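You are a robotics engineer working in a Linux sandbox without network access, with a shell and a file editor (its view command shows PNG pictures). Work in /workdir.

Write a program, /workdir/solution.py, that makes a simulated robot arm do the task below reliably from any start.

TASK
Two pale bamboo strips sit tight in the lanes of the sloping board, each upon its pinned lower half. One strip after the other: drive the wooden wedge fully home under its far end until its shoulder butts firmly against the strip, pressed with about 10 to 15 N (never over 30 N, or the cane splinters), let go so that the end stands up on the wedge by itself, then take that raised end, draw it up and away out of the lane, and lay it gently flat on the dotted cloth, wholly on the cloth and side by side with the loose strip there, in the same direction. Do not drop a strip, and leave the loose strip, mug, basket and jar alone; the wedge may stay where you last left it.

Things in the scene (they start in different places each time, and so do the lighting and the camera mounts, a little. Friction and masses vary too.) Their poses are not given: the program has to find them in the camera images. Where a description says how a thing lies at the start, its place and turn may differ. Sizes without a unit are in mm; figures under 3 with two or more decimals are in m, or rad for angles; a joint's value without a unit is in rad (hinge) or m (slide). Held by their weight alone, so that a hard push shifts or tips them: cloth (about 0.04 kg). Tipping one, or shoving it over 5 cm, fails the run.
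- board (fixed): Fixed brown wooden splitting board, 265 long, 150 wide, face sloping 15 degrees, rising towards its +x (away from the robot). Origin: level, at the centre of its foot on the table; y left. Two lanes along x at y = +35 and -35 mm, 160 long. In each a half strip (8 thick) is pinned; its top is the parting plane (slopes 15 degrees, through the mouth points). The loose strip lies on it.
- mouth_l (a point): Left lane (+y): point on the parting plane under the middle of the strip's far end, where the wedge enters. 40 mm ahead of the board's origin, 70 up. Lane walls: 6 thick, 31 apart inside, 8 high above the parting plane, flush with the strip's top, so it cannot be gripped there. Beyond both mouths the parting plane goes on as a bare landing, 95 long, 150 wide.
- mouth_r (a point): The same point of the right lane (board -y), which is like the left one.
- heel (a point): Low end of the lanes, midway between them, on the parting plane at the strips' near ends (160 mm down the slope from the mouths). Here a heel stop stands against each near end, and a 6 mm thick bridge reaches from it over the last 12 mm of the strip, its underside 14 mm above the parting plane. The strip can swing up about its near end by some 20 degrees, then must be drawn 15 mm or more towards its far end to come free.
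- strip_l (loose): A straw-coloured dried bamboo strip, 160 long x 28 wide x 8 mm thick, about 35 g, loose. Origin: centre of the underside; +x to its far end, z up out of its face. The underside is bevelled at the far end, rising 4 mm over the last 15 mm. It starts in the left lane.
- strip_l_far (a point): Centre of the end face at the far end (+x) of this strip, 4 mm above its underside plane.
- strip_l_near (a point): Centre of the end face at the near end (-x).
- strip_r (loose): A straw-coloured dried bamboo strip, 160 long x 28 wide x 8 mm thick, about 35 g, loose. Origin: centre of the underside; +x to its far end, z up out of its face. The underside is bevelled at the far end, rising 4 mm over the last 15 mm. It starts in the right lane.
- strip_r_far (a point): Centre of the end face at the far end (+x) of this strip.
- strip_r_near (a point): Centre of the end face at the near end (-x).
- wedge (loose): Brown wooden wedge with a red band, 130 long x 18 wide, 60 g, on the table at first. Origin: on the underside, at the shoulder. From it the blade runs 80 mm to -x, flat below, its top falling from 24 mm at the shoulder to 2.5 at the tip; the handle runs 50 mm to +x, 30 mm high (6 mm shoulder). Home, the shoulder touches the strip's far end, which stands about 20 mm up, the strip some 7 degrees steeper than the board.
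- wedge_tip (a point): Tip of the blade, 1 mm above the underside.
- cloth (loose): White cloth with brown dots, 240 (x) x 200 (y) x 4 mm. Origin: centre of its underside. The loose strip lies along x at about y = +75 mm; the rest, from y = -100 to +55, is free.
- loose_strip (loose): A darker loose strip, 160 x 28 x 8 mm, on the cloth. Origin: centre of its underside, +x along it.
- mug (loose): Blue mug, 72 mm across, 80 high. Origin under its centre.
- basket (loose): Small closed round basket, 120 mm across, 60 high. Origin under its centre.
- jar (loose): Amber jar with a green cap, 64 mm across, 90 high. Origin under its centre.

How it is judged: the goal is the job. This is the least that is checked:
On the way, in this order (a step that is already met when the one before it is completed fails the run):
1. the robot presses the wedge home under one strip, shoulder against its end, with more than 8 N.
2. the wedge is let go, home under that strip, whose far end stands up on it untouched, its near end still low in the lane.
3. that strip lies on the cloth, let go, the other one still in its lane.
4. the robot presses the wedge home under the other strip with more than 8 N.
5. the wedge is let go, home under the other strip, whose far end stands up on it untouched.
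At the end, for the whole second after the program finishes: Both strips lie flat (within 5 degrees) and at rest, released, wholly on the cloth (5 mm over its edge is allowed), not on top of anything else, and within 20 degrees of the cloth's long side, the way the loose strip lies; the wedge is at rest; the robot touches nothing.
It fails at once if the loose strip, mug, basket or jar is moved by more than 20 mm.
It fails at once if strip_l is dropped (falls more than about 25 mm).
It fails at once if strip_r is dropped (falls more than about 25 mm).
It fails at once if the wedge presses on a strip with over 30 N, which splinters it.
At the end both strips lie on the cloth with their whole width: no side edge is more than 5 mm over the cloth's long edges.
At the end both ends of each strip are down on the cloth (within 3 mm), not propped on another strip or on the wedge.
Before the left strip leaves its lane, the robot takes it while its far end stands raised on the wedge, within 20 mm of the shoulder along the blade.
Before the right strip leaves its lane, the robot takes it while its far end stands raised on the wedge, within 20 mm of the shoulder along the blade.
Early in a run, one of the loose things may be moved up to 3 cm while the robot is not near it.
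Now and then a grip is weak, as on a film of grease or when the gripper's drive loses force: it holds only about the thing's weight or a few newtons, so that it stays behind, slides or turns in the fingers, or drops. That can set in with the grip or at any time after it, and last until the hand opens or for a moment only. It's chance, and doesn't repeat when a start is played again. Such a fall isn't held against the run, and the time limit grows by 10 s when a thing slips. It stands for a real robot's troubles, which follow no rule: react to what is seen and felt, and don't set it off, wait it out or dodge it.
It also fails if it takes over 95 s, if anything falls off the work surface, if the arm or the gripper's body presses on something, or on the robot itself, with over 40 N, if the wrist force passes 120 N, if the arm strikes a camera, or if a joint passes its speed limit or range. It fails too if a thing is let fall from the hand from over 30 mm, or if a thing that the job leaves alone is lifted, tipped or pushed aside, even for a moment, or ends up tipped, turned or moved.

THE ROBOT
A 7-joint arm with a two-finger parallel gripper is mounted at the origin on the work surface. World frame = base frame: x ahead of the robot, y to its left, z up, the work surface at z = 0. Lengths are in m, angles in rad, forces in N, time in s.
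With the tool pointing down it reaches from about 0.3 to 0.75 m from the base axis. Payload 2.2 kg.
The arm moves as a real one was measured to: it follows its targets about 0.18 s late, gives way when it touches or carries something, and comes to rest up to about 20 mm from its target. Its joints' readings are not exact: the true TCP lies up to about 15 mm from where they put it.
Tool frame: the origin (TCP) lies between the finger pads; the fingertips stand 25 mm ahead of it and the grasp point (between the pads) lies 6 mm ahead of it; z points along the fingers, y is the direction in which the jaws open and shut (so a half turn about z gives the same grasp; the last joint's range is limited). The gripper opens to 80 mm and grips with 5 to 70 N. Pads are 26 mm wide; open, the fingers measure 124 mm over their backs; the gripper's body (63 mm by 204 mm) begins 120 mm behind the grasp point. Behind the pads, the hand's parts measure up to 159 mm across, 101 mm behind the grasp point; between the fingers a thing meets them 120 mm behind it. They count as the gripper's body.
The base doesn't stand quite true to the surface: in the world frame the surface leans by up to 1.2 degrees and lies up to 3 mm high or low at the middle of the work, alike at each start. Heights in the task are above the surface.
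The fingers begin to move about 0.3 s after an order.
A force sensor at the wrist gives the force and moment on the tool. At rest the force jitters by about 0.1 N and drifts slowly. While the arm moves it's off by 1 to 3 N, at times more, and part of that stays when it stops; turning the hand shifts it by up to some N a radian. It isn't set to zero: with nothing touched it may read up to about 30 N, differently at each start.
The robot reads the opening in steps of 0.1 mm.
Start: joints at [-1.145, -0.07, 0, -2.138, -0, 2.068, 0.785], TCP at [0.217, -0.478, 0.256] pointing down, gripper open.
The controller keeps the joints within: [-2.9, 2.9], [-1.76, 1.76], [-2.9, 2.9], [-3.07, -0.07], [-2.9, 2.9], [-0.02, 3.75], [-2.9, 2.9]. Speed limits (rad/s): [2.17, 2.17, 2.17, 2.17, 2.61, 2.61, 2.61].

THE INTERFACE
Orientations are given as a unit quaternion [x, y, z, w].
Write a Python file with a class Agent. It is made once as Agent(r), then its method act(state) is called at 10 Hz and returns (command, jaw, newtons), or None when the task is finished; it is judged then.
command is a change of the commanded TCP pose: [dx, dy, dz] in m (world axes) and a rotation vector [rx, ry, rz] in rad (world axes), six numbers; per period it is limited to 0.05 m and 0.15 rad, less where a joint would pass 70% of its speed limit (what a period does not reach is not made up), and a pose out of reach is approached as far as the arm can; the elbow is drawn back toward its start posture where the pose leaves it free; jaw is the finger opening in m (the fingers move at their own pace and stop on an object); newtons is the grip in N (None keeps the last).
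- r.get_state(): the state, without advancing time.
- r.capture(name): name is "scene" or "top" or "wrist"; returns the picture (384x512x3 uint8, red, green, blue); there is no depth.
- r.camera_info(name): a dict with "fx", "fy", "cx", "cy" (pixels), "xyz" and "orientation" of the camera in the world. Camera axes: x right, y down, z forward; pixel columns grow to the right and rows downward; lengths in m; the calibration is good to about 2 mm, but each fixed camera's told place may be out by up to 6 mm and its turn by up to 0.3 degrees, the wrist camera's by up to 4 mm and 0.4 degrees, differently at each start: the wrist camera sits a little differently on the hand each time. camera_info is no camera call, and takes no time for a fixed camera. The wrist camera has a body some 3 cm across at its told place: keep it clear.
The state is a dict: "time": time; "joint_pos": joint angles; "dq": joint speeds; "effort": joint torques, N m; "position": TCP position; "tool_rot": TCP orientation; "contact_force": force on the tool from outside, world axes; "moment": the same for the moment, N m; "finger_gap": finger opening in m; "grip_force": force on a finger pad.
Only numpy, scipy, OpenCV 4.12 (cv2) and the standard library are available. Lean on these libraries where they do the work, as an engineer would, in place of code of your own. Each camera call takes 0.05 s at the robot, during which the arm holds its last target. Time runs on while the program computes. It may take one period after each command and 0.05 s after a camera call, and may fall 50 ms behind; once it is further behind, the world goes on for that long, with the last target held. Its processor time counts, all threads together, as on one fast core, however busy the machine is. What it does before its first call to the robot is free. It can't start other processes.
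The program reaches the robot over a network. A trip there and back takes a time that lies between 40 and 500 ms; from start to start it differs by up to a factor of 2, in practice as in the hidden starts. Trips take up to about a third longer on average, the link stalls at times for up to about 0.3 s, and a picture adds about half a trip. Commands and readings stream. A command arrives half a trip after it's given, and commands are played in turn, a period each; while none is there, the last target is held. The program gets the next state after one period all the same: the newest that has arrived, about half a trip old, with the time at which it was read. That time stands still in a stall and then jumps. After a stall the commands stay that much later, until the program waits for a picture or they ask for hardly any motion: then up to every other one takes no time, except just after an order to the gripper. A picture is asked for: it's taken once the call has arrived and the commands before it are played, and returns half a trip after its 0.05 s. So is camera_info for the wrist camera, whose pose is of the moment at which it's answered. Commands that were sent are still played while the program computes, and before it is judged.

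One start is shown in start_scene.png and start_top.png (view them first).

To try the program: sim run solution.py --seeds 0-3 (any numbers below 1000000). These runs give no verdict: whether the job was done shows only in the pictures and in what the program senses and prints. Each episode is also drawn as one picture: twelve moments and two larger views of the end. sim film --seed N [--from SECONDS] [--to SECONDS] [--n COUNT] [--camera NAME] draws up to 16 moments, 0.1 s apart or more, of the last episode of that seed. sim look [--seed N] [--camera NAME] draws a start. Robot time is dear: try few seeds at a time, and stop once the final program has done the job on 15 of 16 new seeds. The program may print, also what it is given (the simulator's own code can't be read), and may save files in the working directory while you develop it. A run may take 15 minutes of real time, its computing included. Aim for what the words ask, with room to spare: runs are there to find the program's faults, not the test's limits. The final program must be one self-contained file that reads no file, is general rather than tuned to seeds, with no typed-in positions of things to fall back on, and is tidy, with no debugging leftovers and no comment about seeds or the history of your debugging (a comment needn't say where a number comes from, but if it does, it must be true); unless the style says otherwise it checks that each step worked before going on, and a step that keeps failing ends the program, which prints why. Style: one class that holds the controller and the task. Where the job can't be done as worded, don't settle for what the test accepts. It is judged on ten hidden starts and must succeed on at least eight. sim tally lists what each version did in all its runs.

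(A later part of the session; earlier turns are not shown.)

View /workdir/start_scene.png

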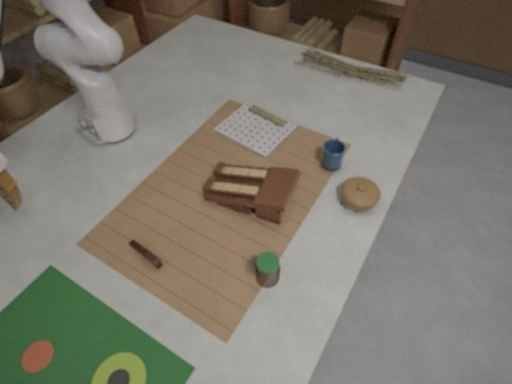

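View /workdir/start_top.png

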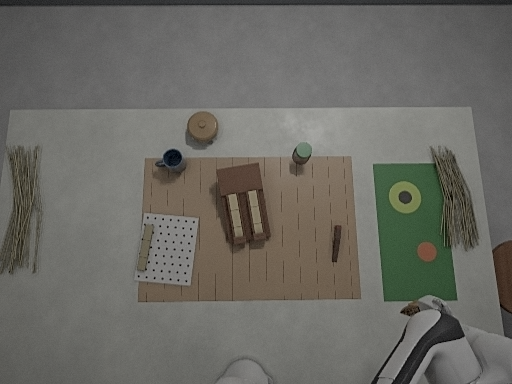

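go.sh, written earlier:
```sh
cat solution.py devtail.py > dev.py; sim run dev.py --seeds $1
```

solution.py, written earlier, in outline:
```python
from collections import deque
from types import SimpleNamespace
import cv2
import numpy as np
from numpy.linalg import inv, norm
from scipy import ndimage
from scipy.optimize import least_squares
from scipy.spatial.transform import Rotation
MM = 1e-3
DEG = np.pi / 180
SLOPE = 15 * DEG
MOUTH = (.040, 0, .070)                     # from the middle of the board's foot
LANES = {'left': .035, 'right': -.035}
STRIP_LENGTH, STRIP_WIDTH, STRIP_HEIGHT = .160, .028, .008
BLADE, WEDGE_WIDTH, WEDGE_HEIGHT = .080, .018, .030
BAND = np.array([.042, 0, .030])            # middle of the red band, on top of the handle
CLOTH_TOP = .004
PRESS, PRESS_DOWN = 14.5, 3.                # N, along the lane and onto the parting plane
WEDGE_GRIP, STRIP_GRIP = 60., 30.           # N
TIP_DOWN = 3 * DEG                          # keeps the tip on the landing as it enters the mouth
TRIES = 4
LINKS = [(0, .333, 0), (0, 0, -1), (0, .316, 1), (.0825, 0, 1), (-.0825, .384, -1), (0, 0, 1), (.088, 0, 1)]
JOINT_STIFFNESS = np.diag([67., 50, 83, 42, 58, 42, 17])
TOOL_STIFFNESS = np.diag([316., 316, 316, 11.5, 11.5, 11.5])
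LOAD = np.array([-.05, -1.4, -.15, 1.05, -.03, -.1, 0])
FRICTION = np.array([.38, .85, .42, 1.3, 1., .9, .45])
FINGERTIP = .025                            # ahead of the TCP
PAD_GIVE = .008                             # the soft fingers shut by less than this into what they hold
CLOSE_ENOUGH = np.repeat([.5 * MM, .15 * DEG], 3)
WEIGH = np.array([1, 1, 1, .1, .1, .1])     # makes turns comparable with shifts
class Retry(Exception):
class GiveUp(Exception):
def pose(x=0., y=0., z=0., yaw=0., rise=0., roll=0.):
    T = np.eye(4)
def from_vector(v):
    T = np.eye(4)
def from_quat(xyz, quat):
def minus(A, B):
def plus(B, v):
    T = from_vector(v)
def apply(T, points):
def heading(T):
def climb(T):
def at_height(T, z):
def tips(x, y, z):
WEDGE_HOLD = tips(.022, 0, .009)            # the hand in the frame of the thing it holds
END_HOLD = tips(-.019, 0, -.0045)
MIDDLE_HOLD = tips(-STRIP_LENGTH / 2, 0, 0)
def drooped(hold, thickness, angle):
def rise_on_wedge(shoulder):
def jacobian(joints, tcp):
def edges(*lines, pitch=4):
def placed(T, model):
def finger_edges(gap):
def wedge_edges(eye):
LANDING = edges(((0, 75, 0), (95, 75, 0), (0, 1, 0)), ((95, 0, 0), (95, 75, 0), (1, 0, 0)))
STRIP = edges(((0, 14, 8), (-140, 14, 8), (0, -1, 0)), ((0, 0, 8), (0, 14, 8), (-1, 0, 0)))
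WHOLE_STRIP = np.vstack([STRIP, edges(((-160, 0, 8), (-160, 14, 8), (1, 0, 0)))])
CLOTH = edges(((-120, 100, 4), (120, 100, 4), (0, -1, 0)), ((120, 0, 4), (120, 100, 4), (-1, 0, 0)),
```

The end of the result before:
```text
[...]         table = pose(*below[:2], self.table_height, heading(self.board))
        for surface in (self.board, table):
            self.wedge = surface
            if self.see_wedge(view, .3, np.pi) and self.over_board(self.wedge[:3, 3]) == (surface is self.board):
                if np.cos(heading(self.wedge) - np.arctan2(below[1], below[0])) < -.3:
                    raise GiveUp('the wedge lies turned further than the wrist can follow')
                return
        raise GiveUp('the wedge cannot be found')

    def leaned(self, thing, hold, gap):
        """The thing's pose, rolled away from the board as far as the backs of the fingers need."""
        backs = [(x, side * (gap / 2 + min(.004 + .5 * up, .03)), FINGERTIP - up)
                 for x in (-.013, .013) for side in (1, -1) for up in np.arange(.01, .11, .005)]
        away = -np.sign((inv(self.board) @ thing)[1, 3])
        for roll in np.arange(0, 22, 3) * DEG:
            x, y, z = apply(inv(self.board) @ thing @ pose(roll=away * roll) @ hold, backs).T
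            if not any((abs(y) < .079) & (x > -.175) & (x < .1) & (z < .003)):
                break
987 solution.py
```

```bash
cd /workdir && sed -i "/print('droop'/d; /print('laid'/d" solution.py && cat >> devtail.py <<'E'
    def strip_droop(s,v):
        d=super().strip_droop(v); print('sd %.0f'%(d/DEG),end=' '); return d
    def lies_well(s):
        strip = inv(s.cloth) @ s.strip
        x, y, z = apply(strip, plane_grid((-STRIP_LENGTH, 0), (-STRIP_WIDTH / 2, STRIP_WIDTH / 2), 0.)).reshape(-1, 3).T
        print('laid %.0fs'%s.state['time'], x / MM, y / MM, z / MM)
        return super().lies_well()
E
sh go.sh 11-14
```

```text
seed 11: ran (35.27 s, 0.09 s of it while the program computed)
  peaks (forces smoothed over 0.04 s; joint_speed as a share of its limit): {'wrist_N': 17.88, 'joint_speed': 0.51}
  printed:
    13 s, raising the left strip: the fingers shut to 9 mm, not 18
    19 s, raising the left strip: the hand met something on its way
    25 s, raising the left strip: the hand met something on its way
    34 s, raising the left strip: the fingers shut to 9 mm, not 18
    Stopped: raising the left strip failed 4 times
    d/r_122335.pkl twist [-0.  -0.1  2.3]
seed 12: ran (62.3 s, 0.43 s of it while the program computed)
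  peaks (forces smoothed over 0.04 s; joint_speed as a share of its limit): {'wrist_N': 14.7, 'joint_speed': 0.42}
  printed:
    wd 0.0 wd 0.1 wd 0.0 sd -11 sd -10 laid 34s [-81.8  78.2 -81.5  78.5] [10.9  9.1 38.9 37.1] [4.1 4.1 4.1 4.1]
    wd 0.0 wd -0.0 wd 0.1 sd -7 sd -6 laid 61s [-81.2  78.8 -80.8  79.2] [-41.1 -43.  -13.1 -15.1] [4.1 4.1 4.1 4.1]
    Both strips lie on the cloth.
    d/r_221081.pkl twist [ 0.2 -0.6  2.2]
seed 13: ran (62.4 s, 0.46 s of it while the program computed)
  peaks (forces smoothed over 0.04 s; joint_speed as a share of its limit): {'wrist_N': 14.2, 'joint_speed': 0.37}
  printed:
    wd 0.0 wd 0.0 wd 0.1 sd -8 sd -7 laid 36s [-82.7  77.3 -82.7  77.3] [ 8.6  8.3 36.6 36.3] [4.1 4.1 4.1 4.1]
    wd 0.0 wd 0.0 wd 0.1 sd -4 sd -4 laid 61s [-80.9  79.1 -80.8  79.2] [-45.3 -45.9 -17.3 -17.9] [4.1 4.1 4.1 4.1]
    Both strips lie on the cloth.
    d/r_406143.pkl twist [ 0.1 -0.5  2.6]
seed 14: ran (67.52 s, 0.5 s of it while the program computed)
  peaks (forces smoothed over 0.04 s; joint_speed as a share of its limit): {'wrist_N': 16.12, 'joint_speed': 0.35}
  printed:
    wd 0.0 wd -0.0 wd -0.2 sd -1 sd 0 laid 37s [-79.8  80.2 -79.9  80.1] [ 9.   9.6 37.  37.6] [4. 4. 4. 4.]
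    wd 0.0 wd 0.0 wd 0.0 sd -1 sd 0 laid 66s [-80.4  79.6 -80.5  79.5] [-44.8 -44.1 -16.8 -16.1] [4.1 4.1 4.1 4.1]
    Both strips lie on the cloth.
    d/r_307633.pkl twist [ 0.1 -0.2  1.7]
seed 11 drawn, picture: /workdir/pics/film_30_11.png
seed 12 drawn, picture: /workdir/pics/film_30_12.png
seed 13 drawn, picture: /workdir/pics/film_30_13.png
seed 14 drawn, picture: /workdir/pics/film_30_14.png
4 run
```

View /workdir/pics/film_30_11.png

```bash
cd /workdir && cat show.py; python3 show.py 122335 l 8 20; python3 show.py 122335 p
```

View /workdir/m.png

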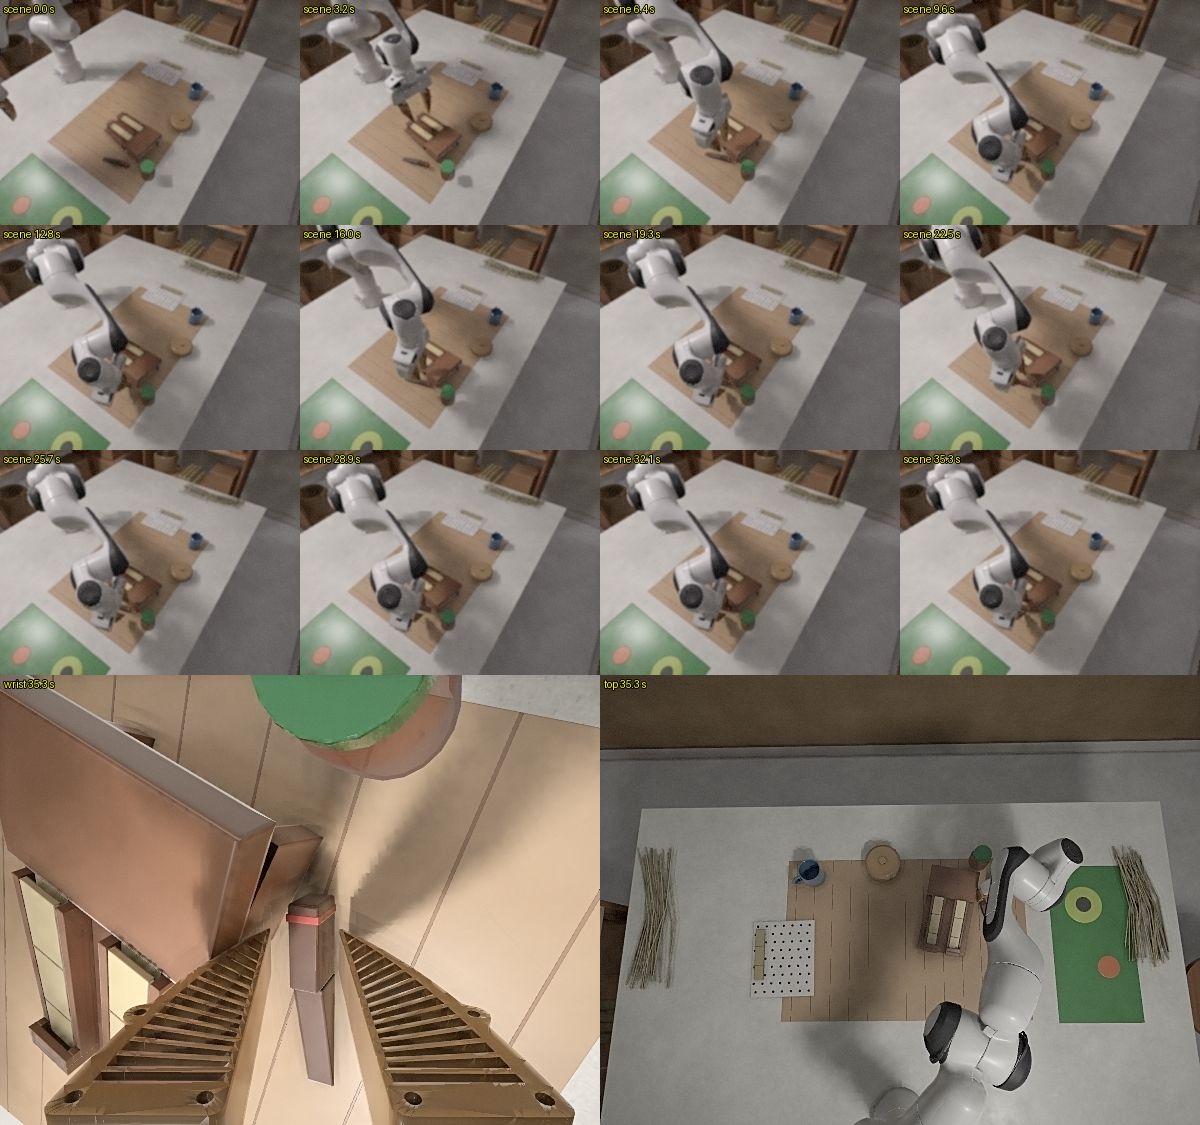

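```text
import sys,pickle
from solution import *
np.set_printoptions(precision=1,suppress=True,linewidth=220,floatmode='fixed',sign=' ')
D=pickle.load(open('d/r_%s.pkl'%sys.argv[1],'rb'));U=np.repeat([1e3,57.3],3)
if sys.argv[2]=='p':
    idx=[int(a) for a in sys.argv[3:]] or range(1,len(D['pics']));o=[]
    sc=1 if len(idx)>9 else 1.5
    for i in idx:
        im=cv2.resize(D['pics'][i][0][...,::-1],None,fx=sc,fy=sc)
        for k,n,px,q,T,G in D['fits']:
            if k==i:
                print(i,'%.1f'%D['pics'][i][3]['time'],n,'%.2f'%q,T[:3,3]*1e3,Rotation.from_matrix(T[:3,:3]).as_euler('ZYX')*57.3)
                for u,v in np.round((px+.5)*sc-.5).astype(int):
                    if 0<=u<im.shape[1] and 0<=v<im.shape[0]: im[v:v+2,u]=(255,0,0)
        im=im[:,int(56*sc):int(456*sc)].copy();cv2.putText(im,'%d t=%.1f'%(i,D['pics'][i][3]['time']),(5,15),0,.5,(0,0,255));o.append(im)
    w=5 if sc==1 else 3
    o+=[o[0]*0]*(-len(o)%w);cv2.imwrite('m.png',np.vstack([np.hstack(o[i:i+w]) for i in range(0,len(o),w)]))
else:
    a,b=map(float,sys.argv[3:5]) if len(sys.argv)>3 else (0,0);L=D['log']
    for l,nx in zip(L,L[1:]+L[:1]):
        t=l['st']['time']
        if a<=t<=b or (b==0 and l['n']!=nx['n']):
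            B=inv(l['cloth'] if 'lay_strip' in l['n'] else l['board'])
            print('%.1f'%t,'/'.join(l['n'][-2:])[:26].ljust(26),apply(B@l['hand'],[0,0,.025])*1e3,minus(B@l['hand'],B@l['goal'])*U,B[:3,:3]@(l['st']['contact_force']-l['tare']),'%.1f %.0f'%(l['st']['finger_gap']*1e3,l['st']['grip_force']))
8.0 take_wedge/move            [  25.8 -124.6   -8.5] [-3.1  1.1 35.6 -8.2 -3.0  2.1] [-5.1  1.8 -1.7] 38.0 0
8.1 take_wedge/move            [  22.9 -124.4  -19.9] [-5.1  0.3 25.7 -6.0 -1.6  1.5] [-4.5  1.2 -1.7] 38.0 0
8.2 settle/wait                [  21.1 -124.1  -29.5] [-6.4 -0.4 15.6 -3.8 -0.4  1.0] [-4.6  1.3 -1.6] 38.0 0
8.3 settle/wait                [  20.4 -124.1  -37.6] [-6.8 -1.2  7.1 -2.0  0.5  0.5] [-4.5  1.1 -2.2] 38.0 0
8.4 settle/wait                [  21.0 -124.9  -44.0] [-6.2 -2.4  0.6 -1.1  0.8  0.2] [-4.8  1.2 -2.3] 38.0 0
8.5 take_wedge/settle          [  22.5 -125.6  -47.6] [-4.8 -3.3 -3.1 -0.7  0.7  0.1] [-4.6  1.6 -3.0] 38.0 0
8.6 take_wedge/settle          [  24.6 -125.8  -48.4] [-2.8 -3.5 -3.8 -0.7  0.4  0.0] [-4.9  1.7 -1.9] 38.0 0
8.7 take_wedge/settle          [  26.3 -125.7  -47.4] [-1.2 -3.4 -2.7 -0.7  0.3  0.0] [-5.2  1.7 -1.8] 38.0 0
8.8 take_wedge/settle          [  27.7 -125.7  -46.4] [ 0.2 -3.4 -1.8 -0.7  0.1  0.0] [-4.9  1.7 -1.7] 38.0 0
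9.1 take_wedge/move            [  28.4 -124.8  -46.1] [ 1.6 -3.0 -0.2 -0.5 -0.0  0.0] [-4.9  1.4 -1.7] 38.0 0
9.2 take_wedge/move            [  28.6 -124.3  -46.0] [ 3.6 -3.9  3.2 -0.5 -0.0  0.0] [-4.7  1.4 -1.7] 38.0 0
9.3 take_wedge/move            [  28.7 -124.1  -46.0] [ 6.4 -5.4  7.9 -0.4 -0.0  0.1] [-4.8  1.3 -1.8] 38.0 0
9.4 take_wedge/move            [  28.7 -123.5  -46.5] [ 9.4 -6.9 12.9 -0.3 -0.1  0.0] [-4.7  1.6 -1.4] 38.0 0
9.5 take_wedge/move            [  28.1 -122.5  -49.2] [11.9 -8.0 15.5 -0.3 -0.2  0.0] [-4.8  1.7 -1.8] 38.0 0
9.6 take_wedge/move            [  26.6 -121.7  -53.8] [13.0 -8.9 15.7 -0.3 -0.2  0.0] [-4.5  1.4 -1.7] 38.0 0
9.7 take_wedge/move            [  24.1 -120.5  -59.8] [12.3 -9.1 13.1 -0.3 -0.3  0.0] [-4.3  1.9 -1.8] 38.0 0
9.8 take_wedge/move            [  22.6 -119.0  -62.2] [11.6 -8.0 11.9 -0.2 -0.3 -0.1] [-3.2  0.6  5.1] 38.0 3
9.9 settle/wait                [  22.2 -118.4  -62.1] [11.1 -7.4 12.0 -0.4 -0.5 -0.1] [-2.5  0.4  6.9] 38.0 5
10.0 settle/wait                [  21.5 -116.9  -61.6] [10.4 -6.0 12.5 -0.3 -0.5 -0.2] [-3.1  1.0  5.5] 38.0 3
10.1 settle/wait                [  20.6 -115.1  -61.5] [ 9.5 -4.3 12.6 -0.2 -0.5 -0.3] [-2.7  1.5  6.5] 38.1 4
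10.2 take_wedge/settle          [  19.8 -113.6  -61.4] [ 8.7 -2.7 12.7 -0.1 -0.4 -0.3] [-2.5  1.9  6.5] 38.1 4
10.3 take_wedge/settle          [  18.9 -111.9  -61.4] [ 7.8 -1.2 12.7  0.1 -0.3 -0.3] [-2.3  2.3  6.3] 38.1 4
10.4 take_wedge/settle          [  18.8 -111.7  -61.3] [ 7.7 -0.9 12.7  0.1 -0.3 -0.3] [-2.5  1.8  5.8] 38.1 4
10.5 take_wedge/settle          [  18.8 -111.6  -61.4] [ 7.7 -0.9 12.7  0.1 -0.3 -0.3] [-2.3  1.8  6.4] 38.1 4
10.6 take_wedge/settle          [  18.8 -111.6  -61.4] [ 7.7 -0.8 12.6  0.1 -0.3 -0.3] [-2.1  1.8  6.6] 38.1 4
10.7 take_wedge/settle          [  18.7 -111.6  -61.5] [ 7.6 -0.8 12.6  0.1 -0.4 -0.3] [-2.1  1.7  7.0] 38.1 4
10.8 take_wedge/settle          [  18.7 -111.5  -61.5] [ 7.6 -0.8 12.6  0.1 -0.4 -0.3] [-1.9  1.6  7.2] 38.1 4
10.9 take_wedge/settle          [  18.7 -111.5  -61.5] [ 7.6 -0.7 12.5  0.1 -0.4 -0.3] [-1.9  1.4  7.6] 38.1 5
11.0 take_wedge/settle          [  18.6 -111.5  -61.5] [ 7.6 -0.7 12.5  0.1 -0.4 -0.3] [-1.7  1.3  7.9] 38.1 5
11.1 take_wedge/settle          [  18.6 -111.4  -61.6] [ 7.5 -0.7 12.5  0.1 -0.4 -0.3] [-1.7  1.1  8.1] 38.1 5
11.2 take_wedge/settle          [  18.6 -111.4  -61.6] [ 7.5 -0.6 12.5  0.1 -0.4 -0.3] [-1.6  1.1  8.4] 38.1 5
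11.3 take_wedge/settle          [  18.6 -111.4  -61.6] [ 7.5 -0.6 12.4  0.1 -0.4 -0.3] [-1.4  1.1  8.7] 38.1 5
11.4 take_wedge/settle          [  18.6 -111.3  -61.7] [ 7.5 -0.6 12.4  0.1 -0.4 -0.3] [-1.4  1.0  9.0] 38.1 5
11.5 take_wedge/settle          [  18.5 -111.3  -61.7] [ 7.4 -0.5 12.4  0.1 -0.4 -0.3] [-1.3  0.9  9.1] 38.1 5
11.6 take_wedge/settle          [  18.5 -111.3  -61.7] [ 7.4 -0.5 12.4  0.1 -0.4 -0.3] [-1.2  0.8  9.4] 38.1 5
11.7 take_wedge/settle          [  18.5 -111.3  -61.7] [ 7.4 -0.5 12.3  0.1 -0.4 -0.3] [-1.1  0.8  9.5] 38.1 6
11.8 take_wedge/close_on        [  18.5 -111.2  -61.8] [ 7.4 -0.5 12.3  0.1 -0.4 -0.3] [ 0.0  0.0  0.0] 38.1 6
11.9 take_wedge/close_on        [  18.5 -111.2  -61.8] [ 7.3 -0.5 12.3  0.1 -0.4 -0.3] [-0.2 -0.0  0.2] 38.1 6
12.0 take_wedge/close_on        [  18.4 -111.2  -61.8] [ 7.3 -0.5 12.3  0.1 -0.4 -0.3] [ 0.0 -0.0  0.5] 38.1 6
12.1 take_wedge/close_on        [  18.4 -111.2  -61.8] [ 7.3 -0.5 12.2  0.1 -0.5 -0.3] [ 0.1 -0.0  0.5] 38.1 6
12.2 take_wedge/close_on        [  18.4 -111.1  -61.8] [ 7.3 -0.3 12.3  0.2 -0.5 -0.3] [-0.8  1.0  3.4] 37.0 7
12.3 take_wedge/close_on        [  18.3 -109.7  -60.3] [ 7.2  1.0 13.8  0.4 -0.4 -0.4] [-1.6  0.8  5.2] 28.8 8
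12.4 take_wedge/close_on        [  18.8 -109.9  -58.6] [ 7.6  0.7 15.5  0.3 -0.5 -0.4] [-0.6 -1.0  3.1] 19.8 7
12.5 put_wedge_down/wait        [  18.5 -109.1  -57.3] [ 0.0  0.0  0.0  0.0 -0.0  0.0] [-1.1  1.1  1.7] 9.2 20
12.6 put_wedge_down/wait        [  19.8 -111.1  -57.4] [ 1.1 -1.9 -0.0 -0.2 -0.3 -0.1] [ 0.6 -3.3  2.3] 2.4 38
12.7 put_wedge_down/let_go      [  20.7 -112.2  -56.4] [ 2.0 -3.0  1.0 -0.3 -0.4 -0.1] [-1.6 -1.1 -3.8] 1.0 25
12.8 put_wedge_down/let_go      [  22.1 -112.7  -54.6] [ 3.3 -3.5  2.8 -0.3 -0.6 -0.1] [-3.1  0.1 -9.9] 0.4 4
12.9 put_wedge_down/let_go      [  22.2 -112.7  -54.6] [ 3.4 -3.5  2.9 -0.3 -0.6 -0.1] [-3.1 -0.1 -9.8] 0.4 3
13.0 put_wedge_down/let_go      [  22.1 -112.6  -54.5] [ 3.3 -3.4  2.9 -0.3 -0.6 -0.1] [ -2.4   0.0 -10.0] 0.4 4
13.1 put_wedge_down/let_go      [  21.5 -112.3  -54.5] [ 2.8 -3.1  3.0 -0.3 -0.5 -0.1] [ -2.3   0.2 -10.1] 1.6 2
13.1 put_wedge_down/let_go      [  20.8 -111.8  -54.3] [ 2.2 -2.6  3.1 -0.2 -0.4 -0.0] [ -3.2   0.7 -10.7] 4.5 0
13.3 put_wedge_down/let_go      [  15.6 -108.7  -55.8] [-2.8  0.3  1.4  0.2  0.5  0.1] [ -3.7   0.5 -11.1] 18.7 0
13.4 put_wedge_down/let_go      [  13.6 -107.2  -57.2] [-4.6  1.8 -0.1  0.4  0.8  0.2] [ -3.8   1.1 -12.0] 29.5 0
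13.5 travel/move                [  12.0 -106.3  -58.0] [-6.7  2.7 -3.3  0.5  1.0  0.2] [ -3.9   1.6 -12.1] 36.5 0
13.6 travel/move                [  11.6 -106.2  -58.5] [ -8.9   2.8 -10.4   0.5   1.1   0.2] [ -3.9   1.2 -11.9] 37.9 0
13.7 travel/move                [  11.6 -106.2  -58.5] [-11.7   2.9 -20.6   0.5   1.1   0.2] [ -3.8   1.1 -11.9] 38.0 0
13.8 travel/move                [  12.2 -106.3  -57.8] [-14.8   2.9 -33.0   0.5   1.0   0.2] [ -4.2   1.1 -12.2] 38.0 0
13.9 travel/move                [  14.6 -107.1  -55.0] [-16.7   2.4 -45.6   0.4   0.8   0.3] [ -4.1   1.3 -12.9] 38.1 0
14.0 travel/move                [  18.6 -108.1  -48.5] [-16.2   1.3 -54.7   1.3   0.9   0.0] [ -3.9   1.0 -13.1] 44.9 0
14.1 travel/move                [  23.7 -109.7  -37.9] [-12.6  -1.0 -58.5   3.8   1.9  -0.7] [ -4.2   0.9 -11.8] 49.4 0
14.2 travel/move                [  29.5 -110.9  -22.4] [ -4.3  -2.9 -43.9   6.4   3.0  -1.5] [ -4.3   0.1 -11.6] 50.0 0
14.3 travel/move                [  37.3 -111.8   -9.2] [  5.5  -4.5 -31.2   8.6   3.5  -2.2] [ -2.7   0.5 -12.0] 50.0 0
14.4 travel/move                [  43.6 -112.0    4.5] [ 13.9  -4.9 -17.8   9.9   3.9  -2.5] [ -4.3   1.0 -11.6] 50.0 0
14.5 travel/move                [  49.1 -111.8   14.5] [21.1 -4.4 -8.0 10.0  3.8 -2.5] [ -3.8   0.9 -10.6] 50.0 0
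14.6 travel/move                [  51.0 -110.7   17.9] [24.5 -3.0 -4.6  9.9  3.8 -2.4] [ -3.0   0.3 -11.2] 50.0 0
14.7 travel/move                [  50.5 -109.7   17.9] [25.0 -1.4 -4.7  9.1  3.5 -2.1] [ -3.7   1.5 -11.3] 50.0 0
14.8 travel/move                [  48.3 -109.8   16.1] [23.3 -0.6 -6.4  7.4  2.9 -1.7] [ -3.5   1.5 -11.8] 50.0 0
14.8 travel/move                [  46.2 -110.6   14.9] [21.2 -0.5 -7.5  5.5  2.2 -1.2] [ -3.9   2.1 -11.6] 50.0 0
15.0 settle/wait                [  42.8 -110.4   14.8] [17.4  0.8 -7.3  2.9  1.0 -0.4] [ -3.2   1.8 -11.6] 50.0 0
15.1 settle/wait                [  38.6 -108.6   16.4] [12.9  3.4 -5.6  1.3  0.4  0.1] [ -4.1   2.1 -11.6] 50.0 0
15.1 settle/wait                [  37.0 -107.9   17.3] [11.2  4.3 -4.7  0.9  0.2  0.2] [ -3.8   1.7 -11.7] 50.0 0
15.1 look_from/settle           [  37.0 -107.9   17.3] [11.2  4.3 -4.7  0.9  0.2  0.2] [ -3.8   1.7 -11.7] 50.0 0
15.4 look_from/settle           [  30.4 -109.3   20.9] [ 4.4  3.1 -1.0  0.3 -0.1  0.2] [ -4.1   1.1 -11.5] 50.0 0
15.5 look_from/settle           [  29.4 -110.5   21.0] [ 3.5  1.9 -0.9  0.2 -0.1  0.1] [ -4.2   0.9 -11.7] 50.0 0
15.8 take_wedge/move            [  28.2 -111.5   20.4] [ 2.1  1.4  0.3 -0.4 -0.4  0.2] [ -3.6   1.2 -11.5] 50.0 0
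15.9 take_wedge/move            [  27.7 -111.9   20.5] [ 1.3  2.3  5.7 -1.8 -1.1  0.5] [ -3.7   0.9 -11.7] 50.0 0
16.0 take_wedge/move            [  27.5 -112.1   20.6] [ 0.7  3.8 13.6 -3.8 -2.2  0.9] [ -3.8   1.3 -11.7] 50.0 0
16.1 take_wedge/move            [  25.9 -113.0   20.7] [-1.4  5.0 23.2 -6.2 -3.2  1.3] [ -3.6   2.0 -12.1] 50.0 0
16.2 take_wedge/move            [  22.9 -113.3   20.2] [-4.7  6.7 32.8 -8.1 -3.9  1.6] [ -4.1   1.7 -11.0] 48.4 0
16.3 take_wedge/move            [  20.6 -113.8   17.5] [-7.2  7.9 40.4 -9.5 -4.3  1.9] [ -3.5   1.6 -11.0] 41.0 0
16.4 take_wedge/move            [  18.7 -114.8   10.9] [-9.0  8.2 43.0 -9.7 -4.2  1.9] [ -3.9   2.0 -11.7] 38.3 0
16.5 take_wedge/move            [  17.6 -116.0    1.9] [-10.0   7.6  41.4  -9.3  -3.7   1.9] [ -4.1   0.8 -11.2] 38.1 0
16.6 take_wedge/move            [  16.9 -117.3   -7.6] [-10.5   6.5  36.8  -8.3  -3.0   1.7] [ -3.8   0.8 -11.8] 38.0 0
16.7 take_wedge/move            [  16.5 -118.7  -18.2] [-10.3   4.5  27.7  -6.3  -1.8   1.3] [ -4.3   0.7 -11.4] 38.0 0
16.8 settle/wait                [  16.8 -120.1  -28.8] [-9.6  2.0 16.6 -3.8 -0.4  0.8] [ -4.0   0.5 -12.5] 38.0 0
16.9 settle/wait                [  17.6 -121.5  -37.0] [-8.6 -0.1  8.0 -2.0  0.5  0.4] [ -3.4   1.2 -12.0] 38.0 0
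17.0 settle/wait                [  18.7 -122.8  -42.7] [-7.4 -1.7  2.2 -1.2  0.8  0.2] [ -3.7   0.5 -12.8] 38.0 0
17.1 take_wedge/settle          [  20.8 -124.4  -47.9] [-5.2 -3.5 -3.0 -0.8  0.7  0.1] [ -4.1   0.3 -12.5] 38.0 0
17.2 take_wedge/settle          [  23.1 -124.4  -48.7] [-3.1 -3.6 -3.8 -0.7  0.5  0.1] [ -3.9   0.4 -12.4] 38.0 0
17.3 take_wedge/settle          [  25.1 -124.1  -47.4] [-1.1 -3.3 -2.5 -0.7  0.3  0.1] [ -4.1   0.8 -11.7] 38.0 0
17.4 take_wedge/settle          [  26.5 -124.1  -46.5] [ 0.2 -3.3 -1.5 -0.7  0.1  0.1] [ -3.8   0.7 -12.0] 38.0 0
17.6 take_wedge/move            [  27.3 -123.2  -46.1] [ 1.9 -3.0  0.5 -0.6  0.0  0.2] [ -3.2   1.0 -12.4] 38.0 0
17.8 take_wedge/move            [  27.5 -122.8  -46.0] [ 4.3 -4.0  4.7 -0.5 -0.0  0.3] [ -3.4   1.1 -12.2] 38.0 0
17.9 take_wedge/move            [  27.5 -122.6  -46.0] [ 7.6 -5.7 10.4 -0.5 -0.0  0.4] [ -3.7   1.1 -12.2] 38.0 0
17.9 take_wedge/move            [  27.4 -122.3  -46.7] [10.8 -7.6 15.9 -0.4 -0.0  0.6] [ -3.5   0.9 -11.4] 38.0 0
18.0 take_wedge/move            [  26.7 -121.3  -49.9] [13.2 -8.6 18.4 -0.4 -0.1  0.6] [ -3.4   0.7 -11.9] 38.0 0
18.1 take_wedge/move            [  24.9 -119.6  -56.1] [13.6 -8.4 16.3 -0.4 -0.2  0.5] [ -4.0   0.4 -11.7] 38.0 0
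18.2 take_wedge/move            [  22.3 -118.2  -62.6] [-1.2  0.8 -4.8  0.0 -0.0  0.0] [-0.4 -0.8 -1.5] 38.0 7
18.4 move/wait                  [  21.9 -117.1  -61.3] [-1.8  1.8 -3.6  0.1 -0.1 -0.2] [-2.3  0.2 -9.0] 38.0 1
18.4 move/wait                  [  21.8 -116.6  -61.5] [-1.9  2.4 -3.7  0.0 -0.2 -0.3] [-3.8  0.6 -7.5] 38.0 2
18.5 move/wait                  [  22.5 -116.7  -60.6] [-1.2  2.3 -2.7  0.0 -0.3 -0.2] [ -3.7   0.7 -11.8] 38.0 0
18.5 move/wait                  [  22.5 -116.7  -60.6] [-1.2  2.3 -2.7  0.0 -0.3 -0.2] [ -3.7   0.7 -11.8] 38.0 0
18.8 move/wait                  [  24.0 -116.2  -55.9] [ 0.4  2.8  1.9  0.3 -0.1 -0.0] [ -3.7   1.5 -11.3] 38.0 0
18.9 put_wedge_down/wait        [  24.7 -116.3  -54.9] [ 0.0  0.0  0.0  0.0  0.0  0.0] [ -3.8   1.3 -11.5] 38.0 0
18.9 put_wedge_down/wait        [  24.8 -116.4  -54.9] [ 0.1 -0.1  0.0  0.0  0.0  0.0] [ -3.9   1.2 -11.6] 38.0 0
19.1 travel/move                [  24.7 -116.5  -55.3] [-0.4 -0.2 -1.8  0.0  0.0  0.0] [ -4.2   1.2 -11.9] 38.0 0
19.1 travel/move                [  24.7 -116.5  -55.3] [-1.5 -0.1 -5.8  0.0  0.0  0.0] [ -4.1   1.4 -11.7] 38.0 0
19.2 travel/move                [  24.7 -116.5  -55.3] [ -3.3  -0.1 -12.2   0.0   0.0   0.0] [ -4.0   1.3 -11.9] 38.0 0
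19.3 travel/move                [  24.9 -116.5  -55.1] [ -5.4  -0.0 -20.2  -0.0   0.0   0.0] [ -4.0   1.3 -11.9] 38.0 0
19.4 travel/move                [  26.2 -116.9  -53.5] [ -6.9  -0.3 -28.6  -0.0  -0.1   0.0] [ -4.2   1.4 -12.4] 38.1 0
19.5 travel/move                [  28.2 -117.4  -49.4] [ -8.0  -0.7 -35.8  -0.1  -0.2   0.1] [ -4.4   0.8 -12.1] 44.9 0
19.6 travel/move                [  30.9 -117.8  -41.9] [ -8.7  -1.0 -40.7  -0.0  -0.3   0.2] [ -3.4   0.7 -12.2] 49.5 0
19.7 travel/move                [  33.5 -118.1  -33.5] [ -6.5  -2.5 -43.5   1.9   0.7  -0.2] [ -3.7   0.8 -12.5] 50.0 0
19.9 travel/move                [  36.8 -118.4  -21.6] [ -3.0  -4.2 -41.1   3.9   1.7  -0.7] [ -4.1   0.7 -12.6] 50.0 0
19.9 travel/move                [  40.0 -118.8  -10.6] [  2.7  -6.0 -30.8   5.9   2.7  -1.2] [ -3.7   1.0 -11.4] 50.0 0
1 0.0 calibrate 0.77 [-2.4  3.1  1.3] [ 0.0 -0.1 -0.1]
2 3.1 see_board 0.99 [ 640.6 -159.5   76.3] [ -8.1 -15.4  -1.3]
3 5.2 see_board 0.91 [ 641.5 -164.4   76.5] [ -8.2 -15.5  -1.2]
4 7.2 see_wedge 0.99 [ 630.0 -283.0    3.1] [16.4 -0.1 -0.6]
5 9.1 see_wedge 0.98 [ 627.0 -281.4    0.2] [16.1 -0.1 -0.6]
6 15.8 see_wedge 1.00 [ 629.2 -281.6    2.5] [16.9 -0.1 -0.6]
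7 17.6 see_wedge 0.98 [ 626.5 -280.9    0.0] [16.2 -0.1 -0.6]
8 21.7 see_wedge 0.99 [ 629.5 -281.9    3.3] [16.5 -0.1 -0.6]
9 23.6 see_wedge 0.98 [ 626.6 -281.1    0.0] [16.1 -0.1 -0.6]
10 27.6 see_wedge 1.00 [ 629.5 -282.2    3.2] [16.3 -0.0 -0.6]
11 29.5 see_wedge 0.98 [ 626.8 -281.5   -0.0] [15.7 -0.0 -0.6]
```

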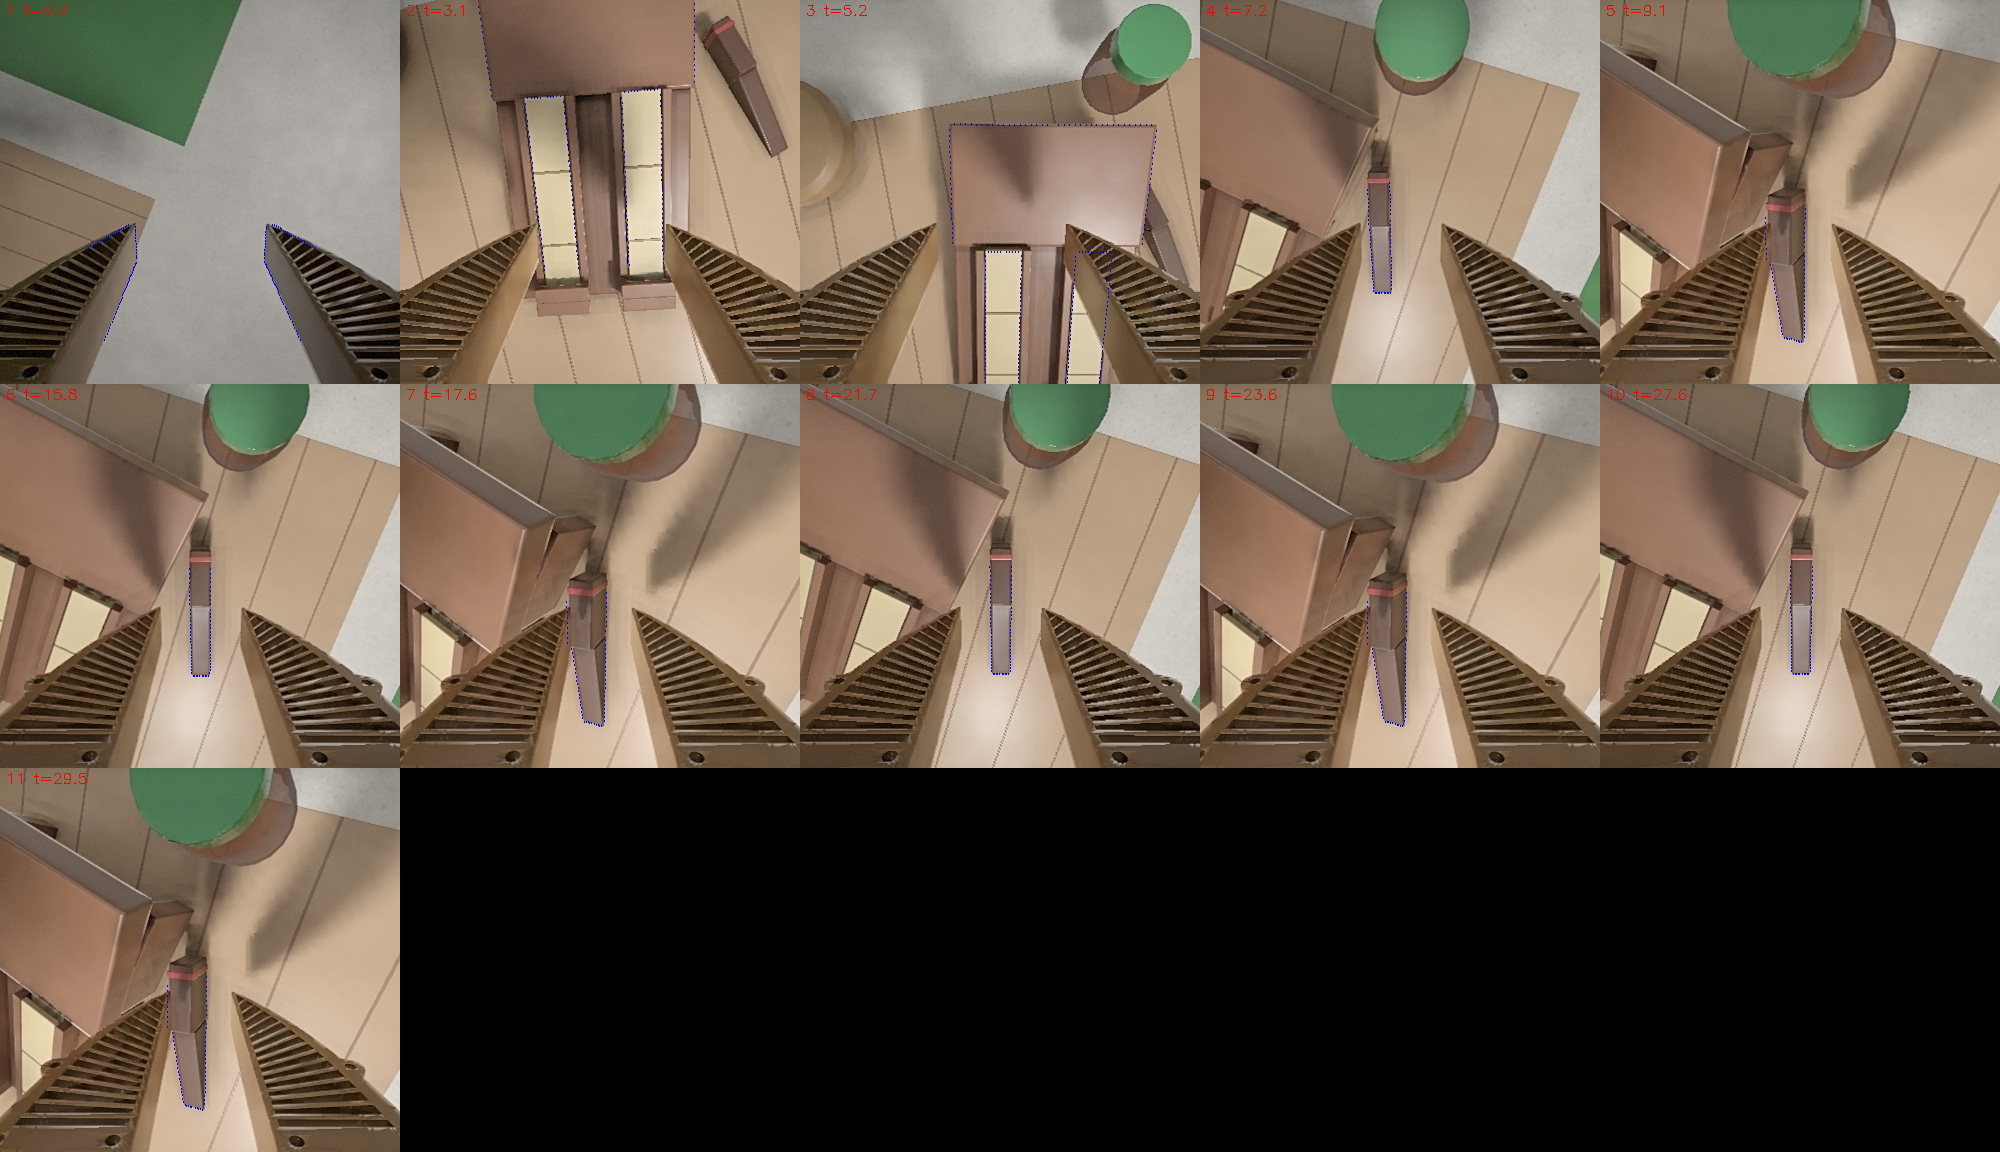

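```bash
cd /workdir && cat > d1.py <<'E'
import pickle
from solution import *
D=pickle.load(open('d/r_122335.pkl','rb'))
B=D['log'][100]['board'];F=B@inv(pose(*MOUTH,rise=SLOPE))
print(apply(inv(F),D['log'][100]['wedge'][:3,3]), heading(inv(F)@D['log'][100]['wedge'])/DEG)
for l in D['log']:
    if 11<l['st']['time']<11.2: print(apply(inv(F)@l['hand'],[(x,y,.025) for x in(-.013,.013) for y in (-.021,.021)])*1e3)
o=[]
for i in (2,4,5):
    p,info,c,st,h=D['pics'][i];v=make_view(p,info,c);s=3
    im=cv2.resize(p[...,::-1],None,fx=s,fy=s,interpolation=cv2.INTER_CUBIC)
    for y in (-.075,):
      for z,col in ((0,(255,0,0)),):
        for u in project(v,apply(F,[(x,y,z) for x in np.arange(-.13,.1351,.01)])): cv2.circle(im,tuple(int(a) for a in (u+.5)*s),2,col,-1)
    o.append(im[:900,300:950] if i>2 else im[:900,700:1350])
cv2.imwrite('m.png',np.hstack(o))
E
python3 d1.py; sim look --seed 11 --camera scene
```

View /workdir/m.png

```text
[ 0.04859849 -0.11789802 -0.00707112] 26.81107649768584
[[  53.49283717  -99.71182723   22.76725692]
 [  71.08658658 -134.75735967    7.72496196]
 [  76.7604383   -88.11078872   22.95338359]
 [  94.35418771 -123.15632116    7.91108863]]
[[  53.47215878  -99.67501245   22.72319773]
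 [  71.07024907 -134.71968964    7.68398835]
 [  76.73902484  -88.0725522    22.9125651 ]
 [  94.33711513 -123.11722939    7.87335571]]
picture: /workdir/pics/look_56.png
```

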